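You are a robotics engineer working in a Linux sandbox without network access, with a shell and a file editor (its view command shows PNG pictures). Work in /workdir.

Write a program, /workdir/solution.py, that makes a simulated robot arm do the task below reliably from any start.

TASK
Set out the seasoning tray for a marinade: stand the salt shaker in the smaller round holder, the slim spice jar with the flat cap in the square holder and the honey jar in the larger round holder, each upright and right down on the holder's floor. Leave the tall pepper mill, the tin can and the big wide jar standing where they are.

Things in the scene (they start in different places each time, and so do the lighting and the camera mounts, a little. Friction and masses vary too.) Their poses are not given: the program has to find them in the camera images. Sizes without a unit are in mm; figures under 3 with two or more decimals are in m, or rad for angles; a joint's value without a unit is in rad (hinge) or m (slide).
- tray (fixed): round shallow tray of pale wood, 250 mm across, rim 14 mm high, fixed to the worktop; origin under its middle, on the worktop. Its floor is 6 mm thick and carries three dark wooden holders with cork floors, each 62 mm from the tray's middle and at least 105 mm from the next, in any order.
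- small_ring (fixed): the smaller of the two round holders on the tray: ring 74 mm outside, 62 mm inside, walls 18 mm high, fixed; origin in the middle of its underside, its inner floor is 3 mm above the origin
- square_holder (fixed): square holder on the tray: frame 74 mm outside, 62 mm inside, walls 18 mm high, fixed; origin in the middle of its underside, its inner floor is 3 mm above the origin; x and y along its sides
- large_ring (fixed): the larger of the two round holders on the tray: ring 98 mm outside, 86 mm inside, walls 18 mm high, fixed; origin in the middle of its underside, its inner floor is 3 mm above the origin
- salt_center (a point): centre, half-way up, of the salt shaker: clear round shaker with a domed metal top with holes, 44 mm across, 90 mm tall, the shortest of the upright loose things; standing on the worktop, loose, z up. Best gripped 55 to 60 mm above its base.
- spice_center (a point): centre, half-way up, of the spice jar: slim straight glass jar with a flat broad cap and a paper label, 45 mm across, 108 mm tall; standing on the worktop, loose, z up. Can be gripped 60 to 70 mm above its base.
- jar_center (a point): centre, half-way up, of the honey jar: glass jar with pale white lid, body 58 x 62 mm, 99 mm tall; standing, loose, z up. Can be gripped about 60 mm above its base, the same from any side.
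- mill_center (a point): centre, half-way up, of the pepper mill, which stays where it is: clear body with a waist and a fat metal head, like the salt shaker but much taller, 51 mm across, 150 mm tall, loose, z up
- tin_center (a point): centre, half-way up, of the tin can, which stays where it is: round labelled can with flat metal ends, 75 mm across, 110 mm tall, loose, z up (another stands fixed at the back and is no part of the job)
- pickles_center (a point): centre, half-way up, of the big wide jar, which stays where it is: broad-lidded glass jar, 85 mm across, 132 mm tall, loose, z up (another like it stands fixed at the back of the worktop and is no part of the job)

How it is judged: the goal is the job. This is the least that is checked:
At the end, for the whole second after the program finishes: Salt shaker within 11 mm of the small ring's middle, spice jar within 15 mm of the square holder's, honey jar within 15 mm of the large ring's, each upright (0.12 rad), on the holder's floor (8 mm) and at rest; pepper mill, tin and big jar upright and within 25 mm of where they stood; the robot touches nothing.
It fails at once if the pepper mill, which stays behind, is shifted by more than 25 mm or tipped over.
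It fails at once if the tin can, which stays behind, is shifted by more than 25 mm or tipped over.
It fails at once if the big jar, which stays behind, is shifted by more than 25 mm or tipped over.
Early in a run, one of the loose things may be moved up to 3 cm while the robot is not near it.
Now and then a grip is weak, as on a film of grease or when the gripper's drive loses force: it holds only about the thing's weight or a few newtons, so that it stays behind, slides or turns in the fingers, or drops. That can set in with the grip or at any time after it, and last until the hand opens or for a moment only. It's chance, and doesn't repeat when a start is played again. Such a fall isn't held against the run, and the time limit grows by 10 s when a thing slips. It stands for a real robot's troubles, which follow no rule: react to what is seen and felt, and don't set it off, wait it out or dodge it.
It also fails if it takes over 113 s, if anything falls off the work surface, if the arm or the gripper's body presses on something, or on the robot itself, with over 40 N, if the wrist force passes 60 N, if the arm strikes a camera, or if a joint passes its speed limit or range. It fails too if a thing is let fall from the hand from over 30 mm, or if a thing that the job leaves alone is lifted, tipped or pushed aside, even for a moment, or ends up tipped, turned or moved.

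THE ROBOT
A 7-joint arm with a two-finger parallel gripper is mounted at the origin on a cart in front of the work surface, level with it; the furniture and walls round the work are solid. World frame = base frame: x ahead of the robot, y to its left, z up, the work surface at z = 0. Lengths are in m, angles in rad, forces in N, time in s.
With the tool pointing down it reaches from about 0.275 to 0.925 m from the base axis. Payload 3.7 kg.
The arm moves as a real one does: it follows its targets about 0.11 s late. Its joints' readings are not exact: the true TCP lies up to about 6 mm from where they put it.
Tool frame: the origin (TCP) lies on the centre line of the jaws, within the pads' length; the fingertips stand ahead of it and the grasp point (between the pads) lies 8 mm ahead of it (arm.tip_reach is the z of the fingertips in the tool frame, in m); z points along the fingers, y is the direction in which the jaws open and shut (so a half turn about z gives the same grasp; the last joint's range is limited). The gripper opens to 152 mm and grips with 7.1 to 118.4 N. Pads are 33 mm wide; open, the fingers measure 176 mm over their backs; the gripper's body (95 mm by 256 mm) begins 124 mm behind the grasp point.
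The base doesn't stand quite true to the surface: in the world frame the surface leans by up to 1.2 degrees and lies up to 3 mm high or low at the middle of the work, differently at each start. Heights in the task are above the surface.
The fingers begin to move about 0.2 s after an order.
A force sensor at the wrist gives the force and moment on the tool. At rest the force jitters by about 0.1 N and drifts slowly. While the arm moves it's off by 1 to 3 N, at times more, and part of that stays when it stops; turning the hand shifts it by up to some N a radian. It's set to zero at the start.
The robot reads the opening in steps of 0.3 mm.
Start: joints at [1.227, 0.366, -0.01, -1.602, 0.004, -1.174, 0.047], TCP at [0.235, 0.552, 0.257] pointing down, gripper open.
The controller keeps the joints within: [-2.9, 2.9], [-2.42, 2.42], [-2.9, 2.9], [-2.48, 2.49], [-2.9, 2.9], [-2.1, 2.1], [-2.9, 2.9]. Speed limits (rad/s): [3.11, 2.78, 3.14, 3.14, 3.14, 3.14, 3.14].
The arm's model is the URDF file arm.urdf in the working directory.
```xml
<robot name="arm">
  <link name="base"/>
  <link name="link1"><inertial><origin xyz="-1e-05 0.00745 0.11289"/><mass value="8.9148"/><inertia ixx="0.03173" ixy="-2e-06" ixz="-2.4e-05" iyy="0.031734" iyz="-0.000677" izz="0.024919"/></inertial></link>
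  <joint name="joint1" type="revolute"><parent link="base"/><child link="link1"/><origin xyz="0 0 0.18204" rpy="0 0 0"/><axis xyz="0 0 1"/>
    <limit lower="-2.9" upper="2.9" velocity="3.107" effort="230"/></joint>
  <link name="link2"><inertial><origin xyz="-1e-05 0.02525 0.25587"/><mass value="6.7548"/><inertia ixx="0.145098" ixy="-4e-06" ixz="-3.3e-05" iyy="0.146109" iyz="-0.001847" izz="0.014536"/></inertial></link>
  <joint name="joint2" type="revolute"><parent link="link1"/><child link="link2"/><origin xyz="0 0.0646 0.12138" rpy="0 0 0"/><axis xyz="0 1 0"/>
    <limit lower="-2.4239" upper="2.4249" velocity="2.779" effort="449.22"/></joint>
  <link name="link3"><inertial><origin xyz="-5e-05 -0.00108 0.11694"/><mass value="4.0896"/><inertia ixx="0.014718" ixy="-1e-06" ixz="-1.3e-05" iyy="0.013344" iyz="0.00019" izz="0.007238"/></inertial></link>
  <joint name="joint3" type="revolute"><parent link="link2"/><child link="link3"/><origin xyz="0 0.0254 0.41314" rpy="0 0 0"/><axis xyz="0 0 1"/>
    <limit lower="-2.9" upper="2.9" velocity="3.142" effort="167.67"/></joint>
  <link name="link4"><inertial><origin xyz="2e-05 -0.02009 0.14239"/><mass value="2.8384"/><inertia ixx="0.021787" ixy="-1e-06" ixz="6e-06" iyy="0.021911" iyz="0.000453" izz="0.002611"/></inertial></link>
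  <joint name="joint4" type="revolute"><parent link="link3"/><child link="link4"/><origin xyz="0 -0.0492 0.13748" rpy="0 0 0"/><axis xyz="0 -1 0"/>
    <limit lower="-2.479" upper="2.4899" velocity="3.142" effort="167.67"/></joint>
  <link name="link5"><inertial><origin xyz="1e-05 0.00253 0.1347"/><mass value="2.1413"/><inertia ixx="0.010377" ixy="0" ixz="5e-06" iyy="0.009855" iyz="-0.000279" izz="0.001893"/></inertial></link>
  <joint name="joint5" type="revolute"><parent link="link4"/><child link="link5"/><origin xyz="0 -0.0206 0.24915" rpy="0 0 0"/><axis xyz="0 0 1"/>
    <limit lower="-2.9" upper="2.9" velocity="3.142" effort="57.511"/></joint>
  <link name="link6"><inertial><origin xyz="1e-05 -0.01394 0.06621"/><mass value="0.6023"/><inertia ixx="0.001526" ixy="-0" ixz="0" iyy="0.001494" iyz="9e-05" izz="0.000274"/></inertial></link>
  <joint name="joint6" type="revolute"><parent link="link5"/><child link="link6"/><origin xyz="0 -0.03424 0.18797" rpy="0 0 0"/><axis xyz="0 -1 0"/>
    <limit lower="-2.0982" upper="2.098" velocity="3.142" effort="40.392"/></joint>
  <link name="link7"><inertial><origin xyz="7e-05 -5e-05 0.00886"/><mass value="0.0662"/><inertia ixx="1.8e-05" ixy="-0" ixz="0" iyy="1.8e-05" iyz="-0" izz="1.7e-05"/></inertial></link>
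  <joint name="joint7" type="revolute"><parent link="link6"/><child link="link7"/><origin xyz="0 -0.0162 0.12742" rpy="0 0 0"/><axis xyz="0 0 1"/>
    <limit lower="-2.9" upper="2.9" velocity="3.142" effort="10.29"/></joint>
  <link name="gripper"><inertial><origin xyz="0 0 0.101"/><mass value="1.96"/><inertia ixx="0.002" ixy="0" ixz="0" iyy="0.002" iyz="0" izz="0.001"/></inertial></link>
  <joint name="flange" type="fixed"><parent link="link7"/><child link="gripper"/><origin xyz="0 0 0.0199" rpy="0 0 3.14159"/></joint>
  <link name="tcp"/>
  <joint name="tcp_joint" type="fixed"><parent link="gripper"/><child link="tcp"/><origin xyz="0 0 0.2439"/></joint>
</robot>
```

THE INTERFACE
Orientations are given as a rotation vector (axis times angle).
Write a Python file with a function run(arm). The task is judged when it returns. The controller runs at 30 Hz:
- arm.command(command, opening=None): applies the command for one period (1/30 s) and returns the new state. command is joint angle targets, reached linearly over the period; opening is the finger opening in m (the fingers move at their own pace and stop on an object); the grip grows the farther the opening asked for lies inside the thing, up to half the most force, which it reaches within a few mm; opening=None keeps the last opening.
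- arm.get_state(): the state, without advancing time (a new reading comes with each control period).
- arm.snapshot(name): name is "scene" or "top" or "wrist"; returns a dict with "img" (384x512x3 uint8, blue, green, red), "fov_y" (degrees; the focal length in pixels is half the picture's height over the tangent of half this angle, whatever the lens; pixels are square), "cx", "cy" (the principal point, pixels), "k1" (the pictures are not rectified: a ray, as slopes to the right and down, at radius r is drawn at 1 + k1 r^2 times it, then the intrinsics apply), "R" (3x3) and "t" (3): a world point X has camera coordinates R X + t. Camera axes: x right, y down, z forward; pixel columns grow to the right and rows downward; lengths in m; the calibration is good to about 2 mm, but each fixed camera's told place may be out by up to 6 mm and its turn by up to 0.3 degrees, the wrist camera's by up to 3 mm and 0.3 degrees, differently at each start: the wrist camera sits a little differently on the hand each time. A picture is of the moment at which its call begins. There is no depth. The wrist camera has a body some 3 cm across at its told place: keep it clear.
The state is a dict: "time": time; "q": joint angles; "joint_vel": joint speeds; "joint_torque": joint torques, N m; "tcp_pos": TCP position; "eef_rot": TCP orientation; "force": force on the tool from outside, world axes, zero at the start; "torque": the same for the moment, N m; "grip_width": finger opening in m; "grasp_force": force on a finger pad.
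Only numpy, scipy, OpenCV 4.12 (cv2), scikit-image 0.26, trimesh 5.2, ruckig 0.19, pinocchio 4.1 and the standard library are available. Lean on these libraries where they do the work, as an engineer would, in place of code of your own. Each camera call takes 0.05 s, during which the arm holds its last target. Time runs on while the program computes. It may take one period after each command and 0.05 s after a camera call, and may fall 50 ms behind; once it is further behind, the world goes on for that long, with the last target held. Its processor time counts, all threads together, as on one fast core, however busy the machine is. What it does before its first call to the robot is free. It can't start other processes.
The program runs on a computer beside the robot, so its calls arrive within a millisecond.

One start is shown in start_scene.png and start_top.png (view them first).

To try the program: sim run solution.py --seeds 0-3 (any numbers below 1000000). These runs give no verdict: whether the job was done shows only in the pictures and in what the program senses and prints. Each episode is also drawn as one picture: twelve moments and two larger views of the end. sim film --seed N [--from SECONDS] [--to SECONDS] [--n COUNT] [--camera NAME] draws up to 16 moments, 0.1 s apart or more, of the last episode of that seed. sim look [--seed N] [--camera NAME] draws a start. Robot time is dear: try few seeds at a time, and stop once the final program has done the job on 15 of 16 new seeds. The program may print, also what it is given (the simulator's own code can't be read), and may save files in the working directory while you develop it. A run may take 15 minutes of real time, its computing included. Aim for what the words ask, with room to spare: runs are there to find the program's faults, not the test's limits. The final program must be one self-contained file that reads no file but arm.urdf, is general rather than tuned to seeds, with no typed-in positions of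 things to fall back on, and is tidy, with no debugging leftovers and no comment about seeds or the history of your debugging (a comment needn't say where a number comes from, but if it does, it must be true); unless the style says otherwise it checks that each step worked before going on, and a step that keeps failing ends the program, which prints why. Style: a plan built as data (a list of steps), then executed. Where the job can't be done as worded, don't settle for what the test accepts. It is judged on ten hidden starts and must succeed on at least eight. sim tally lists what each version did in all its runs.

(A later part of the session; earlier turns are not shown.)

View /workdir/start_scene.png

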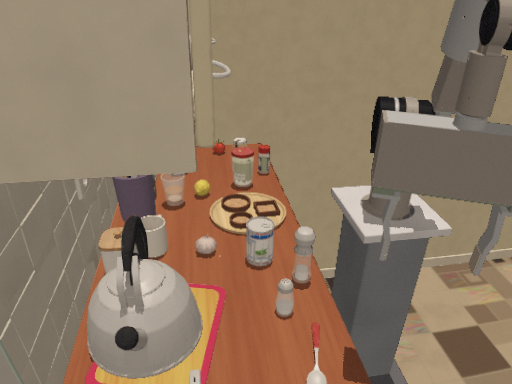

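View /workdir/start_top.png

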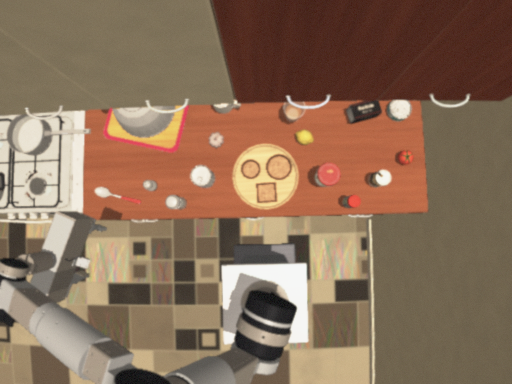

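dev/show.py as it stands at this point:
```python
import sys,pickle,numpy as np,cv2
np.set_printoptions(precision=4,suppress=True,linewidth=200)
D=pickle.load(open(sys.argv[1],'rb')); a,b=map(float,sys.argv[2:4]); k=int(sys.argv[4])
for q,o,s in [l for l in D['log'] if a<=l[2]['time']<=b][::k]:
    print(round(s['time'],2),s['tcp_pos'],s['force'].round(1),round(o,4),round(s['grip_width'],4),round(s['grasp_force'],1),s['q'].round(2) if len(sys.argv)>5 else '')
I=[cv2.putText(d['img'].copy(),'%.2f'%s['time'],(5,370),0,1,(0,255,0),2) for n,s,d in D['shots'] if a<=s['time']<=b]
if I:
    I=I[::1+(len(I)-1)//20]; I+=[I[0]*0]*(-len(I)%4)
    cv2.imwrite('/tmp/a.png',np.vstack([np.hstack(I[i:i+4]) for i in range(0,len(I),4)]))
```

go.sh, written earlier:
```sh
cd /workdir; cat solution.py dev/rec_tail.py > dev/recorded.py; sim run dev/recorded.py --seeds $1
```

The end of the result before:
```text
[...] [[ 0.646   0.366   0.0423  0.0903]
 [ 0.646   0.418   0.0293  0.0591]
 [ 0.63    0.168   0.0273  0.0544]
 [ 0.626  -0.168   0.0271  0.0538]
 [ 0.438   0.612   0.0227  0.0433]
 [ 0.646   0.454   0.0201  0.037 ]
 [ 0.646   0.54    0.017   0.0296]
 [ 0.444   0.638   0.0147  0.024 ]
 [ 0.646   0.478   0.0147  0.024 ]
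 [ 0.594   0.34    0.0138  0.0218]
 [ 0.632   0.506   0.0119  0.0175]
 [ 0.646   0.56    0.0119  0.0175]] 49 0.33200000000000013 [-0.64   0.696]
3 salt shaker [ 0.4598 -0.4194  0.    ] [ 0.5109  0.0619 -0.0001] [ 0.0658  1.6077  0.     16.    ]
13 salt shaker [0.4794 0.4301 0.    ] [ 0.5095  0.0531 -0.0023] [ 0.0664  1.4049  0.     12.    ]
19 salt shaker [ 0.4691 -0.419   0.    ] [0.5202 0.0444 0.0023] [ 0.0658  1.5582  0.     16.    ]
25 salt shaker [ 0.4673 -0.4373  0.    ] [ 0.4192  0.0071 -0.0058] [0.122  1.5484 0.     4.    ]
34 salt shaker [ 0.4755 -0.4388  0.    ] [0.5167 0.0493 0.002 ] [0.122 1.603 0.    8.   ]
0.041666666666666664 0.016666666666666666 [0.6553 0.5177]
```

```bash
cd /workdir; bash dev/go.sh 5-10 | grep -Ev "s  (find|grasp|set down|verify)"
```

```text
seed 5: ran (71.93 s, 2.99 s of it while the program computed)
  peaks (forces smoothed over 0.04 s; joint_speed as a share of its limit): {'wrist_N': 11.99, 'joint_speed': 0.51}
  printed:
      0.0 s  survey
     10.9 s  sight: spice jar
     19.1 s  carry: spice jar
    rest -1.5 0.0
    the spice jar stands 2.2 mm from the middle of the square holder
     29.3 s  sight: honey jar
     34.7 s  carry: honey jar
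    rest 2.2 0.0
    the honey jar stands 0.6 mm from the middle of the large ring
     44.3 s  sight: salt shaker
     50.6 s  carry: salt shaker
    slip 0.76 0.9 0.001 0.004
     51.3 s  failed: the salt shaker slipped
    slip -0.05 0.87 0.002 0.006
     54.8 s  sight: salt shaker
     60.9 s  carry: salt shaker
    slip 0.49 0.54 0.0 0.0
    rest 3.1 0.0
    the salt shaker stands 0.4 mm from the middle of the small ring
    The tray is set out.
    data/run_14789.pkl
seed 6: ran (64.82 s, 3.4 s of it while the program computed)
  peaks (forces smoothed over 0.04 s; joint_speed as a share of its limit): {'wrist_N': 14.01, 'joint_speed': 0.48}
  printed:
      0.0 s  survey
     10.9 s  sight: spice jar
     18.1 s  carry: spice jar
    rest -0.3 0.0
    the spice jar stands 0.2 mm from the middle of the square holder
     27.1 s  sight: salt shaker
     33.2 s  carry: salt shaker
    rest -0.3 0.0
    the salt shaker stands 0.1 mm from the middle of the small ring
     45.4 s  sight: honey jar
     51.0 s  carry: honey jar
    rest -1.0 0.0
    the honey jar stands 0.1 mm from the middle of the large ring
    The tray is set out.
    data/run_11468.pkl
seed 7: ran (64.92 s, 3.02 s of it while the program computed)
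  peaks (forces smoothed over 0.04 s; joint_speed as a share of its limit): {'wrist_N': 12.15, 'joint_speed': 0.64}
  printed:
      0.0 s  survey
     10.9 s  sight: salt shaker
     19.9 s  carry: salt shaker
    rest 1.6 0.0
    the salt shaker stands 0.9 mm from the middle of the small ring
     29.7 s  sight: spice jar
     33.9 s  carry: spice jar
    rest -0.9 0.0
    the spice jar stands 0.6 mm from the middle of the square holder
     43.8 s  sight: honey jar
     49.5 s  carry: honey jar
     54.3 s  failed: the honey jar slipped
    slip 0.1 0.22 -0.012 0.03
    slip 0.09 0.23 -0.012 0.03
    slip 0.11 0.23 -0.012 0.03
     62.4 s  sight: honey jar
    the honey jar stands 6.9 mm from the middle of the large ring
    The tray is set out.
    data/run_8598.pkl
seed 8: ran (64.28 s, 3.13 s of it while the program computed)
  peaks (forces smoothed over 0.04 s; joint_speed as a share of its limit): {'wrist_N': 12.86, 'joint_speed': 0.65}
  printed:
      0.0 s  survey
     10.9 s  sight: spice jar
     19.8 s  carry: spice jar
    rest -0.6 0.0
    the spice jar stands 0.5 mm from the middle of the square holder
     30.1 s  sight: salt shaker
     35.8 s  carry: salt shaker
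    rest 0.6 0.0
    the salt shaker stands 0.1 mm from the middle of the small ring
     46.5 s  sight: honey jar
     52.4 s  carry: honey jar
    rest -0.6 0.0
    the honey jar stands 0.6 mm from the middle of the large ring
    The tray is set out.
    data/run_10755.pkl
seed 9: ran (74.81 s, 3.04 s of it while the program computed)
  peaks (forces smoothed over 0.04 s; joint_speed as a share of its limit): {'wrist_N': 12.19, 'joint_speed': 0.65}
  printed:
      0.0 s  survey
     10.9 s  sight: spice jar
     20.4 s  carry: spice jar
    rest -0.6 0.0
    the spice jar stands 2.0 mm from the middle of the square holder
     30.6 s  sight: honey jar
     36.5 s  carry: honey jar
    rest -2.0 0.0
    the honey jar stands 0.0 mm from the middle of the large ring
     47.0 s  sight: salt shaker
     52.9 s  carry: salt shaker
     53.5 s  failed: the salt shaker met something
     57.0 s  sight: salt shaker
     62.7 s  carry: salt shaker
    rest 0.7 0.0
    the salt shaker stands 0.7 mm from the middle of the small ring
    The tray is set out.
    data/run_20889.pkl
seed 10: ran (86.21 s, 3.76 s of it while the program computed)
  peaks (forces smoothed over 0.04 s; joint_speed as a share of its limit): {'wrist_N': 11.81, 'joint_speed': 0.64}
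  printed:
      0.0 s  survey
     10.9 s  sight: honey jar
     20.5 s  carry: honey jar
     20.8 s  failed: the honey jar slipped
    slip 0.45 0.59 -0.002 0.0
     23.1 s  sight: honey jar
     28.9 s  carry: honey jar
    rest 1.3 0.0
    the honey jar stands 0.3 mm from the middle of the large ring
     40.5 s  sight: salt shaker
     46.0 s  carry: salt shaker
     46.4 s  failed: the salt shaker slipped
     50.4 s  sight: salt shaker
     56.0 s  carry: salt shaker
    rest -1.3 0.0
    the salt shaker stands 0.7 mm from the middle of the small ring
     66.5 s  sight: spice jar
     73.2 s  carry: spice jar
    rest -2.6 0.0
    the spice jar stands 1.4 mm from the middle of the square holder
    The tray is set out.
    data/run_1036.pkl
seed 5 drawn, picture: /workdir/pics/film_14_5.png
seed 6 drawn, picture: /workdir/pics/film_14_6.png
seed 7 drawn, picture: /workdir/pics/film_14_7.png
seed 8 drawn, picture: /workdir/pics/film_14_8.png
seed 9 drawn, picture: /workdir/pics/film_14_9.png
seed 10 drawn, picture: /workdir/pics/film_14_10.png
6 run
```

```bash
cd /workdir; python3 dev/show.py data/run_20889.pkl 52.3 54.3 2; cp /tmp/a.png /tmp/b.png; echo; python3 dev/show.py data/run_1036.pkl 20.1 21.3 2; echo;  python3 dev/show.py data/run_1036.pkl 45.7 47.5 2; echo;  python3 dev/show.py data/run_14789.pkl 50.3 52.5 3; echo; python3 dev/show.py data/run_8598.pkl 53.4 61.5 3;python3 dev/show.py data/run_8598.pkl 53.4 65 3000
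```

View /tmp/a.png

```text
52.32 [ 0.4566 -0.423   0.0677] [-1.6 -1.6 -0.2] 0.024 0.072 0.0 
52.38 [ 0.4566 -0.4231  0.0677] [-1.6 -1.6 -0.1] 0.024 0.072 0.0 
52.45 [ 0.4567 -0.4231  0.0677] [-1.7 -1.5 -0.3] 0.024 0.072 0.0 
52.52 [ 0.4566 -0.4231  0.0677] [-1.7 -1.6 -0.3] 0.024 0.0694 0.0 
52.58 [ 0.4567 -0.4231  0.0677] [-1.7 -1.5 -0.4] 0.024 0.0579 0.0 
52.65 [ 0.4566 -0.423   0.0677] [-1.7 -1.6 -0.3] 0.024 0.0438 0.0 
52.72 [ 0.4566 -0.423   0.0677] [-1.7 -1.3 -1.9] 0.024 0.0355 58.5 
52.78 [ 0.4566 -0.423   0.0677] [-1.7 -1.3 -1.6] 0.024 0.0355 58.4 
52.85 [ 0.4566 -0.423   0.0677] [-1.7 -1.4 -1.7] 0.024 0.0355 58.4 
52.97 [ 0.4569 -0.4232  0.0678] [-1.9 -2.   7.8] 0.024 0.036 29.0 
53.08 [ 0.4569 -0.4232  0.0678] [-2.1 -2.1  8. ] 0.024 0.036 28.8 
53.15 [ 0.4569 -0.4232  0.0678] [-2.1 -2.   8. ] 0.024 0.036 28.8 
53.22 [ 0.4568 -0.4232  0.0679] [-1.8 -1.8  5. ] 0.024 0.036 28.7 
53.33 [ 0.454  -0.422   0.0703] [-1.6 -2.1 -2.8] 0.024 0.0352 58.4 
53.4 [ 0.4538 -0.4207  0.0727] [-1.9 -1.9 -1.5] 0.024 0.0352 58.4 
53.47 [ 0.4544 -0.4194  0.0746] [-1.5 -1.2 -1.8] 0.024 0.0352 58.4 
53.58 [ 0.4557 -0.4205  0.077 ] [-1.6 -1.3 -1.9] 0.024 0.0352 58.4 
53.65 [ 0.4561 -0.4215  0.0778] [-1.8 -1.5 -1.9] 0.024 0.0352 58.4 
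53.72 [ 0.4562 -0.4222  0.0781] [-1.7 -1.7 -1.8] 0.024 0.0352 58.4 
53.78 [ 0.4562 -0.4226  0.0782] [-1.5 -1.5 -1.6] 0.024 0.0352 58.4 
53.85 [ 0.4561 -0.4227  0.0782] [-1.6 -1.5 -1.7] 0.024 0.0352 58.4 
53.92 [ 0.4561 -0.4227  0.0782] [-1.6 -1.4 -1.8] 0.024 0.0352 58.4 
53.98 [ 0.4561 -0.4227  0.0782] [-1.5 -1.3 -1.8] 0.024 0.0352 58.4 
54.05 [ 0.4561 -0.4227  0.0782] [-1.5 -1.5 -1.7] 0.024 0.0352 58.4 
54.12 [ 0.4566 -0.4229  0.0782] [-2.3 -1.4 -1.5] 0.024 0.0352 58.4 
54.18 [ 0.4576 -0.4234  0.0783] [-2.  -1.2 -1.7] 0.024 0.0352 58.4 
54.25 [ 0.4583 -0.4238  0.0783] [-2.3 -1.3 -1.1] 0.024 0.0352 58.4 

20.11 [ 0.4461 -0.419   0.0651] [ 0.6  0.7 -0.2] 0.042 0.09 0.0 
20.18 [ 0.4461 -0.4191  0.0651] [ 0.6  0.7 -0.1] 0.042 0.09 0.0 
20.24 [ 0.446  -0.4191  0.0651] [0.5 0.5 0.1] 0.042 0.09 0.0 
20.31 [ 0.446  -0.4192  0.0651] [ 0.5  0.8 -0.2] 0.042 0.0825 0.0 
20.38 [ 0.446  -0.4192  0.0651] [ 0.6  0.5 -0.2] 0.042 0.0692 0.0 
20.44 [ 0.446  -0.4192  0.0651] [0.3 0.5 0.8] 0.042 0.0577 59.3 
20.51 [ 0.446  -0.4193  0.0651] [0.5 0.7 0.6] 0.042 0.0577 59.2 
20.62 [ 0.446  -0.4192  0.0651] [0.2 2.6 2.4] 0.042 0.054 59.9 
20.69 [ 0.446  -0.4192  0.0651] [1.8 0.7 5.7] 0.042 0.054 59.2 
20.76 [ 0.446  -0.4192  0.0651] [1.7 0.7 5.7] 0.042 0.054 59.2 
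20.82 [ 0.446  -0.4192  0.0651] [1.9 0.7 5.8] 0.042 0.054 59.2 
20.94 [ 0.446  -0.4192  0.0651] [1.8 0.7 5.9] 0.042 0.054 59.2 
21.01 [ 0.446  -0.4192  0.0651] [1.8 0.7 5.8] 0.042 0.054 59.2 
21.07 [ 0.4461 -0.4192  0.065 ] [0.7 1.9 5.6] 0.042 0.054 59.2 
21.14 [ 0.4461 -0.4192  0.065 ] [0.3 2.1 5. ] 0.042 0.054 59.2 
21.21 [ 0.4462 -0.4192  0.065 ] [0.5 1.3 6.5] 0.042 0.054 59.2 
21.27 [ 0.4465 -0.4191  0.0649] [1.1 1.6 8.6] 0.042 0.054 59.2 

45.72 [0.4789 0.2359 0.0655] [ 0.9  0.5 -0.1] 0.024 0.0694 0.0 
45.78 [0.4788 0.2359 0.0655] [ 0.9  0.7 -0. ] 0.024 0.0579 0.0 
45.85 [0.4788 0.2359 0.0654] [ 0.9  0.5 -0.1] 0.024 0.0438 0.0 
45.92 [0.4788 0.2359 0.0654] [ 0.9  0.7 -1.1] 0.024 0.0368 58.5 
45.98 [0.4787 0.2358 0.0654] [ 0.8  0.6 -0.9] 0.024 0.0368 58.5 
46.15 [0.4789 0.2359 0.0654] [0.4 0.6 5.7] 0.024 0.0371 19.6 
46.22 [0.4789 0.2359 0.0654] [0.6 0.6 5.9] 0.024 0.0371 19.5 
46.28 [0.4789 0.2359 0.0654] [0.5 0.5 6.1] 0.024 0.0371 19.5 
46.35 [0.4789 0.2359 0.0654] [0.5 0.6 6.1] 0.024 0.0371 19.5 
46.47 [0.4789 0.2359 0.0654] [0.6 0.6 6.1] 0.024 0.0371 19.5 
46.53 [0.4789 0.2359 0.0654] [0.5 0.5 6.1] 0.024 0.0371 19.5 
46.6 [0.4789 0.2359 0.0654] [0.5 0.6 6.1] 0.024 0.0371 19.5 
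46.67 [0.4789 0.2359 0.0654] [0.6 0.6 6.1] 0.024 0.0371 19.5 
46.73 [0.4789 0.2359 0.0654] [0.6 0.6 6.1] 0.024 0.0371 19.5 
46.8 [0.4789 0.2359 0.0654] [0.5 0.6 6.1] 0.024 0.0371 19.5 
46.87 [0.4789 0.2359 0.0654] [0.4 0.6 6.1] 0.024 0.0371 19.5 
46.93 [0.4789 0.2359 0.0654] [0.  0.3 6.5] 0.024 0.0371 19.5 
47.0 [0.4793 0.2361 0.0655] [ 0.  -0.2  5.1] 0.024 0.0371 19.5 
47.07 [0.4795 0.2362 0.0655] [ 0.2 -0.4  5. ] 0.024 0.0371 19.5 
47.13 [0.4797 0.2363 0.0655] [-0.2 -0.1  4.8] 0.024 0.0371 19.5 
47.2 [0.4799 0.2364 0.0655] [-0.   0.6  7.3] 0.024 0.0371 19.6 
47.27 [0.4799 0.2363 0.0653] [-0.1  0.9  7.6] 0.024 0.0371 19.5 
47.33 [0.4799 0.2363 0.0652] [-0.2  0.7  7.4] 0.024 0.0371 19.5 
47.4 [0.48   0.2363 0.0651] [-0.3  0.7  7.4] 0.024 0.0371 19.5 
47.47 [0.48   0.2364 0.0651] [-0.5  0.6  7.5] 0.024 0.0371 19.5 

50.32 [ 0.3728 -0.3136  0.0598] [ 1.2 -1.1  0.7] 0.024 0.0645 0.0 
50.42 [ 0.3728 -0.3136  0.0598] [ 1.2 -1.2  0.7] 0.024 0.0438 0.0 
50.52 [ 0.3728 -0.3136  0.0598] [ 1.3 -0.7 -0.7] 0.024 0.0358 58.1 
50.62 [ 0.3729 -0.3136  0.0599] [ 0.8 -0.1 14.3] 0.024 0.0355 45.0 
50.82 [ 0.3729 -0.3136  0.0599] [ 1.  -0.   5.5] 0.024 0.0363 19.2 
50.92 [ 0.3725 -0.3138  0.0599] [3.3 0.4 6.4] 0.024 0.0363 19.2 
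51.07 [ 0.368  -0.3135  0.0639] [-0.  -0.3 -1.7] 0.024 0.035 58.4 
51.17 [ 0.3698 -0.3136  0.0685] [ 1.2 -0.6 -0.3] 0.024 0.035 58.4 
51.27 [ 0.3715 -0.3141  0.0707] [ 1.2 -0.8 -0.7] 0.024 0.035 58.4 
51.42 [ 0.3721 -0.3139  0.071 ] [ 1.4 -0.4 -1.4] 0.024 0.035 58.4 
51.52 [ 0.3722 -0.3139  0.071 ] [ 1.2 -0.6 -1.4] 0.024 0.035 58.4 
51.62 [ 0.3722 -0.3139  0.071 ] [ 1.3 -0.5 -1.2] 0.024 0.035 58.4 
51.72 [ 0.3722 -0.3139  0.071 ] [ 1.3 -0.6 -1.2] 0.024 0.035 58.4 
51.82 [ 0.3734 -0.3146  0.0711] [ 1.1 -0.8 -1.5] 0.024 0.035 58.4 
51.92 [ 0.3744 -0.3151  0.0703] [ 1.3 -0.4 -1.1] 0.024 0.035 58.4 
52.02 [ 0.374  -0.3153  0.0686] [ 1.1 -0.6 -1.2] 0.024 0.035 58.4 
52.12 [ 0.3741 -0.3155  0.0673] [ 0.9 -0.7 -0.9] 0.024 0.035 58.4 
52.22 [ 0.3745 -0.3154  0.0665] [ 1.1 -0.8 -1. ] 0.024 0.035 58.4 
52.32 [ 0.3749 -0.3154  0.066 ] [ 1.5 -0.8 -1.3] 0.024 0.035 58.4 
52.42 [ 0.3752 -0.3154  0.0655] [ 2.4 -1.7 -0.5] 0.024 0.035 58.4 

53.48 [ 0.412  -0.1137  0.1008] [-1.6  0.6 -3.4] 0.042 0.06 59.2 
53.58 [ 0.4093 -0.1044  0.1017] [-0.4 -4.1 -3.5] 0.042 0.06 59.2 
53.73 [ 0.4074 -0.0838  0.1013] [-0.1  1.1 -4.6] 0.042 0.06 59.2 
53.83 [ 0.4072 -0.0736  0.1015] [ 0.3 -3.4 -4.5] 0.042 0.06 59.2 
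53.98 [ 0.4064 -0.0535  0.1023] [ 0.   1.5 -4.5] 0.042 0.06 59.2 
54.08 [ 0.4059 -0.0434  0.1027] [ 1.2 -2.8 -4.3] 0.042 0.0574 59.2 
54.17 [ 0.4047 -0.0306  0.1032] [-1.2 -0.1 -4.3] 0.042 0.0574 59.2 
54.27 [ 0.4041 -0.0235  0.1035] [-0.1 -0.  -5.4] 0.042 0.0574 59.2 
54.42 [ 0.4037 -0.0229  0.1024] [-0.5 -1.9 -4.9] 0.042 0.0574 59.2 
54.52 [ 0.4038 -0.0229  0.1013] [-1.7 -1.9 -5.7] 0.042 0.0574 59.2 
54.62 [ 0.407  -0.0229  0.1026] [ 2.  -1.  -4.8] 0.042 0.0574 59.2 
54.73 [ 0.4065 -0.0232  0.1056] [ 0.1 -2.1 -5.6] 0.042 0.0574 59.2 
54.83 [ 0.4068 -0.0231  0.1097] [ 0.6 -1.6 -4.7] 0.042 0.0574 59.2 
54.92 [ 0.4073 -0.023   0.1116] [-0.3 -1.7 -4.7] 0.042 0.0574 59.2 
55.08 [ 0.4071 -0.023   0.1123] [-0.1 -1.8 -5.1] 0.042 0.0574 59.2 
55.17 [ 0.4066 -0.0232  0.1137] [-0.6 -2.1 -6.3] 0.042 0.0574 59.2 
55.27 [ 0.4069 -0.0236  0.1193] [-0.4 -1.7 -5.4] 0.042 0.0574 59.2 
55.38 [ 0.4076 -0.0239  0.1277] [-0.8 -3.5 -3.6] 0.042 0.0574 59.2 
55.48 [ 0.4088 -0.0199  0.1323] [ 0.3 -2.5 -3.8] 0.042 0.0574 59.2 
55.58 [ 0.4084 -0.0121  0.133 ] [-0.3 -1.1 -4.9] 0.042 0.0574 59.2 
55.67 [ 0.4086 -0.0038  0.1339] [ 0.  -2.3 -4.8] 0.042 0.0574 59.2 
55.77 [0.409  0.0043 0.1349] [ 0.  -2.3 -4.9] 0.042 0.0574 59.2 
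55.88 [0.4095 0.0122 0.1358] [ 0.1 -2.8 -4. ] 0.042 0.0574 59.2 
55.98 [0.4097 0.0201 0.1354] [-0.2 -1.  -3.6] 0.042 0.0574 59.2 
56.08 [0.4104 0.0283 0.134 ] [-1.2 -1.2 -4.9] 0.042 0.0574 59.2 
56.17 [0.413  0.0359 0.1329] [-0.8 -1.  -4.5] 0.042 0.0574 59.2 
56.27 [0.4158 0.0405 0.1321] [ 0.6 -0.4 -4.5] 0.042 0.0574 59.2 
56.38 [0.4162 0.0414 0.1317] [ 0.3 -1.3 -4.7] 0.042 0.0574 59.2 
56.52 [0.416  0.0414 0.1317] [-0.2 -1.8 -4.7] 0.042 0.0574 59.2 
56.62 [0.416  0.0415 0.1316] [-0.1 -1.6 -4.7] 0.042 0.0574 59.2 
56.73 [0.4158 0.0416 0.1313] [-0.3 -1.8 -4.4] 0.042 0.0574 59.2 
56.83 [0.4157 0.0417 0.1304] [-0.9 -2.1 -4.9] 0.042 0.0574 59.2 
56.92 [0.4173 0.042  0.1297] [-0.1 -1.8 -5. ] 0.042 0.0574 59.2 
57.02 [0.4185 0.0423 0.1291] [-0.  -2.  -4.9] 0.042 0.0574 59.2 
57.12 [0.4192 0.0425 0.1283] [ 0.5 -1.3 -4.3] 0.042 0.0574 59.2 
57.23 [0.4178 0.0422 0.1268] [-0.4 -2.1 -4.4] 0.042 0.0574 59.2 
57.33 [0.4168 0.0421 0.1254] [-0.1 -1.1 -5. ] 0.042 0.0574 59.2 
57.42 [0.4165 0.0421 0.1243] [ 0.2 -1.7 -5.1] 0.042 0.0574 59.2 
57.52 [0.4163 0.0421 0.1233] [-0.5 -1.7 -4.8] 0.042 0.0574 59.2 
57.62 [0.4162 0.0421 0.1223] [ 0.  -1.5 -5.1] 0.042 0.0574 59.2 
57.73 [0.4161 0.0422 0.1214] [-0.  -1.2 -4.8] 0.042 0.0574 59.2 
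57.83 [0.416  0.0422 0.1205] [-0.2 -1.3 -4.6] 0.042 0.0574 59.2 
57.92 [0.416  0.0422 0.1196] [-0.  -1.7 -4.8] 0.042 0.0574 59.2 
58.02 [0.416  0.0423 0.1187] [-0.4 -1.7 -4.8] 0.042 0.0574 59.2 
58.12 [0.416  0.0419 0.1178] [-0.1 -1.6 -4.8] 0.042 0.0574 59.2 
58.23 [0.416  0.0415 0.1169] [-0.7 -1.4 -4.7] 0.042 0.0574 59.2 
58.33 [0.416  0.0412 0.116 ] [-0.4 -1.4 -5. ] 0.042 0.0574 59.2 
58.42 [0.416  0.0411 0.1151] [-0.2 -1.8 -4.8] 0.042 0.0574 59.2 
58.52 [0.416  0.041  0.1142] [-0.1 -1.7 -4.5] 0.042 0.0574 59.2 
58.62 [0.416  0.0409 0.1133] [ 0.3 -1.9 -4.8] 0.042 0.0574 59.2 
58.73 [0.416  0.0409 0.1124] [-0.1 -1.8 -5. ] 0.042 0.0574 59.2 
58.83 [0.416  0.0408 0.1116] [-0.3 -1.5 -5.1] 0.042 0.0574 59.2 
58.92 [0.416  0.0408 0.1111] [-0.5 -1.4 -5. ] 0.042 0.0574 59.2 
59.02 [0.416  0.0408 0.1106] [-0.2 -1.3 -4.7] 0.042 0.0574 59.2 
59.12 [0.416  0.0407 0.1102] [-0.3 -1.3 -4.5] 0.042 0.0574 59.2 
59.23 [0.416  0.0407 0.1097] [-0.3 -1.9 -4.5] 0.042 0.0574 59.2 
59.33 [0.416  0.0406 0.1092] [-0.6 -1.9 -4.5] 0.042 0.0574 59.2 
59.42 [0.416  0.0406 0.1087] [-0.2 -1.8 -4.4] 0.042 0.0574 59.2 
59.52 [0.416  0.0405 0.1082] [-0.3 -1.7 -4.4] 0.042 0.0574 59.2 
59.62 [0.416  0.0404 0.1077] [-0.2 -1.4 -4. ] 0.042 0.0574 59.2 
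59.73 [0.416  0.0404 0.1072] [-0.3 -1.8 -4.7] 0.042 0.0574 59.2 
59.83 [0.416  0.0403 0.1067] [-0.3 -1.7 -4.5] 0.042 0.0574 59.2 
59.92 [0.416  0.0405 0.1062] [-0.1 -1.8 -4.3] 0.042 0.0574 59.2 
60.02 [0.416  0.0411 0.1056] [-0.1 -1.5 -4.9] 0.042 0.0574 59.2 
60.12 [0.416  0.0412 0.1051] [-0.2 -1.9 -4.6] 0.042 0.0574 59.2 
60.23 [0.416  0.0413 0.1046] [-0.2 -1.7 -4.6] 0.042 0.0574 59.2 
60.33 [0.416  0.0413 0.1041] [-0.  -1.7 -4.7] 0.042 0.0574 59.2 
60.42 [0.416  0.0413 0.1036] [-0.3 -1.2 -4.4] 0.042 0.0574 59.2 
60.52 [0.416  0.0413 0.1031] [-0.2 -1.7 -4.8] 0.042 0.0574 59.2 
60.62 [0.416  0.0413 0.1026] [-0.3 -1.6 -4.9] 0.042 0.0574 59.2 
60.73 [0.416  0.0413 0.1021] [-0.3 -1.6 -4.7] 0.042 0.0574 59.2 
60.83 [0.416  0.0413 0.1016] [-0.  -1.9 -5.1] 0.042 0.0574 59.2 
60.92 [0.416  0.0413 0.1015] [-0.5 -1.6 -4.8] 0.042 0.0574 59.2 
61.02 [0.416  0.0413 0.1015] [ 0.  -1.6 -4.8] 0.084 0.0574 59.2 
61.12 [0.416  0.0413 0.1015] [-0.3 -1.8 -4.9] 0.084 0.0574 59.2 
61.23 [0.4161 0.0413 0.1015] [ 0.1 -1.5 -0.1] 0.084 0.0713 0.0 
61.33 [0.4161 0.0413 0.1015] [ 0.1 -1.4 -0.3] 0.084 0.0825 0.0 
61.42 [0.416  0.0413 0.1015] [-0.4 -1.8 -0. ] 0.084 0.0838 0.0 
53.48 [ 0.412  -0.1137  0.1008] [-1.6  0.6 -3.4] 0.042 0.06 59.2
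```

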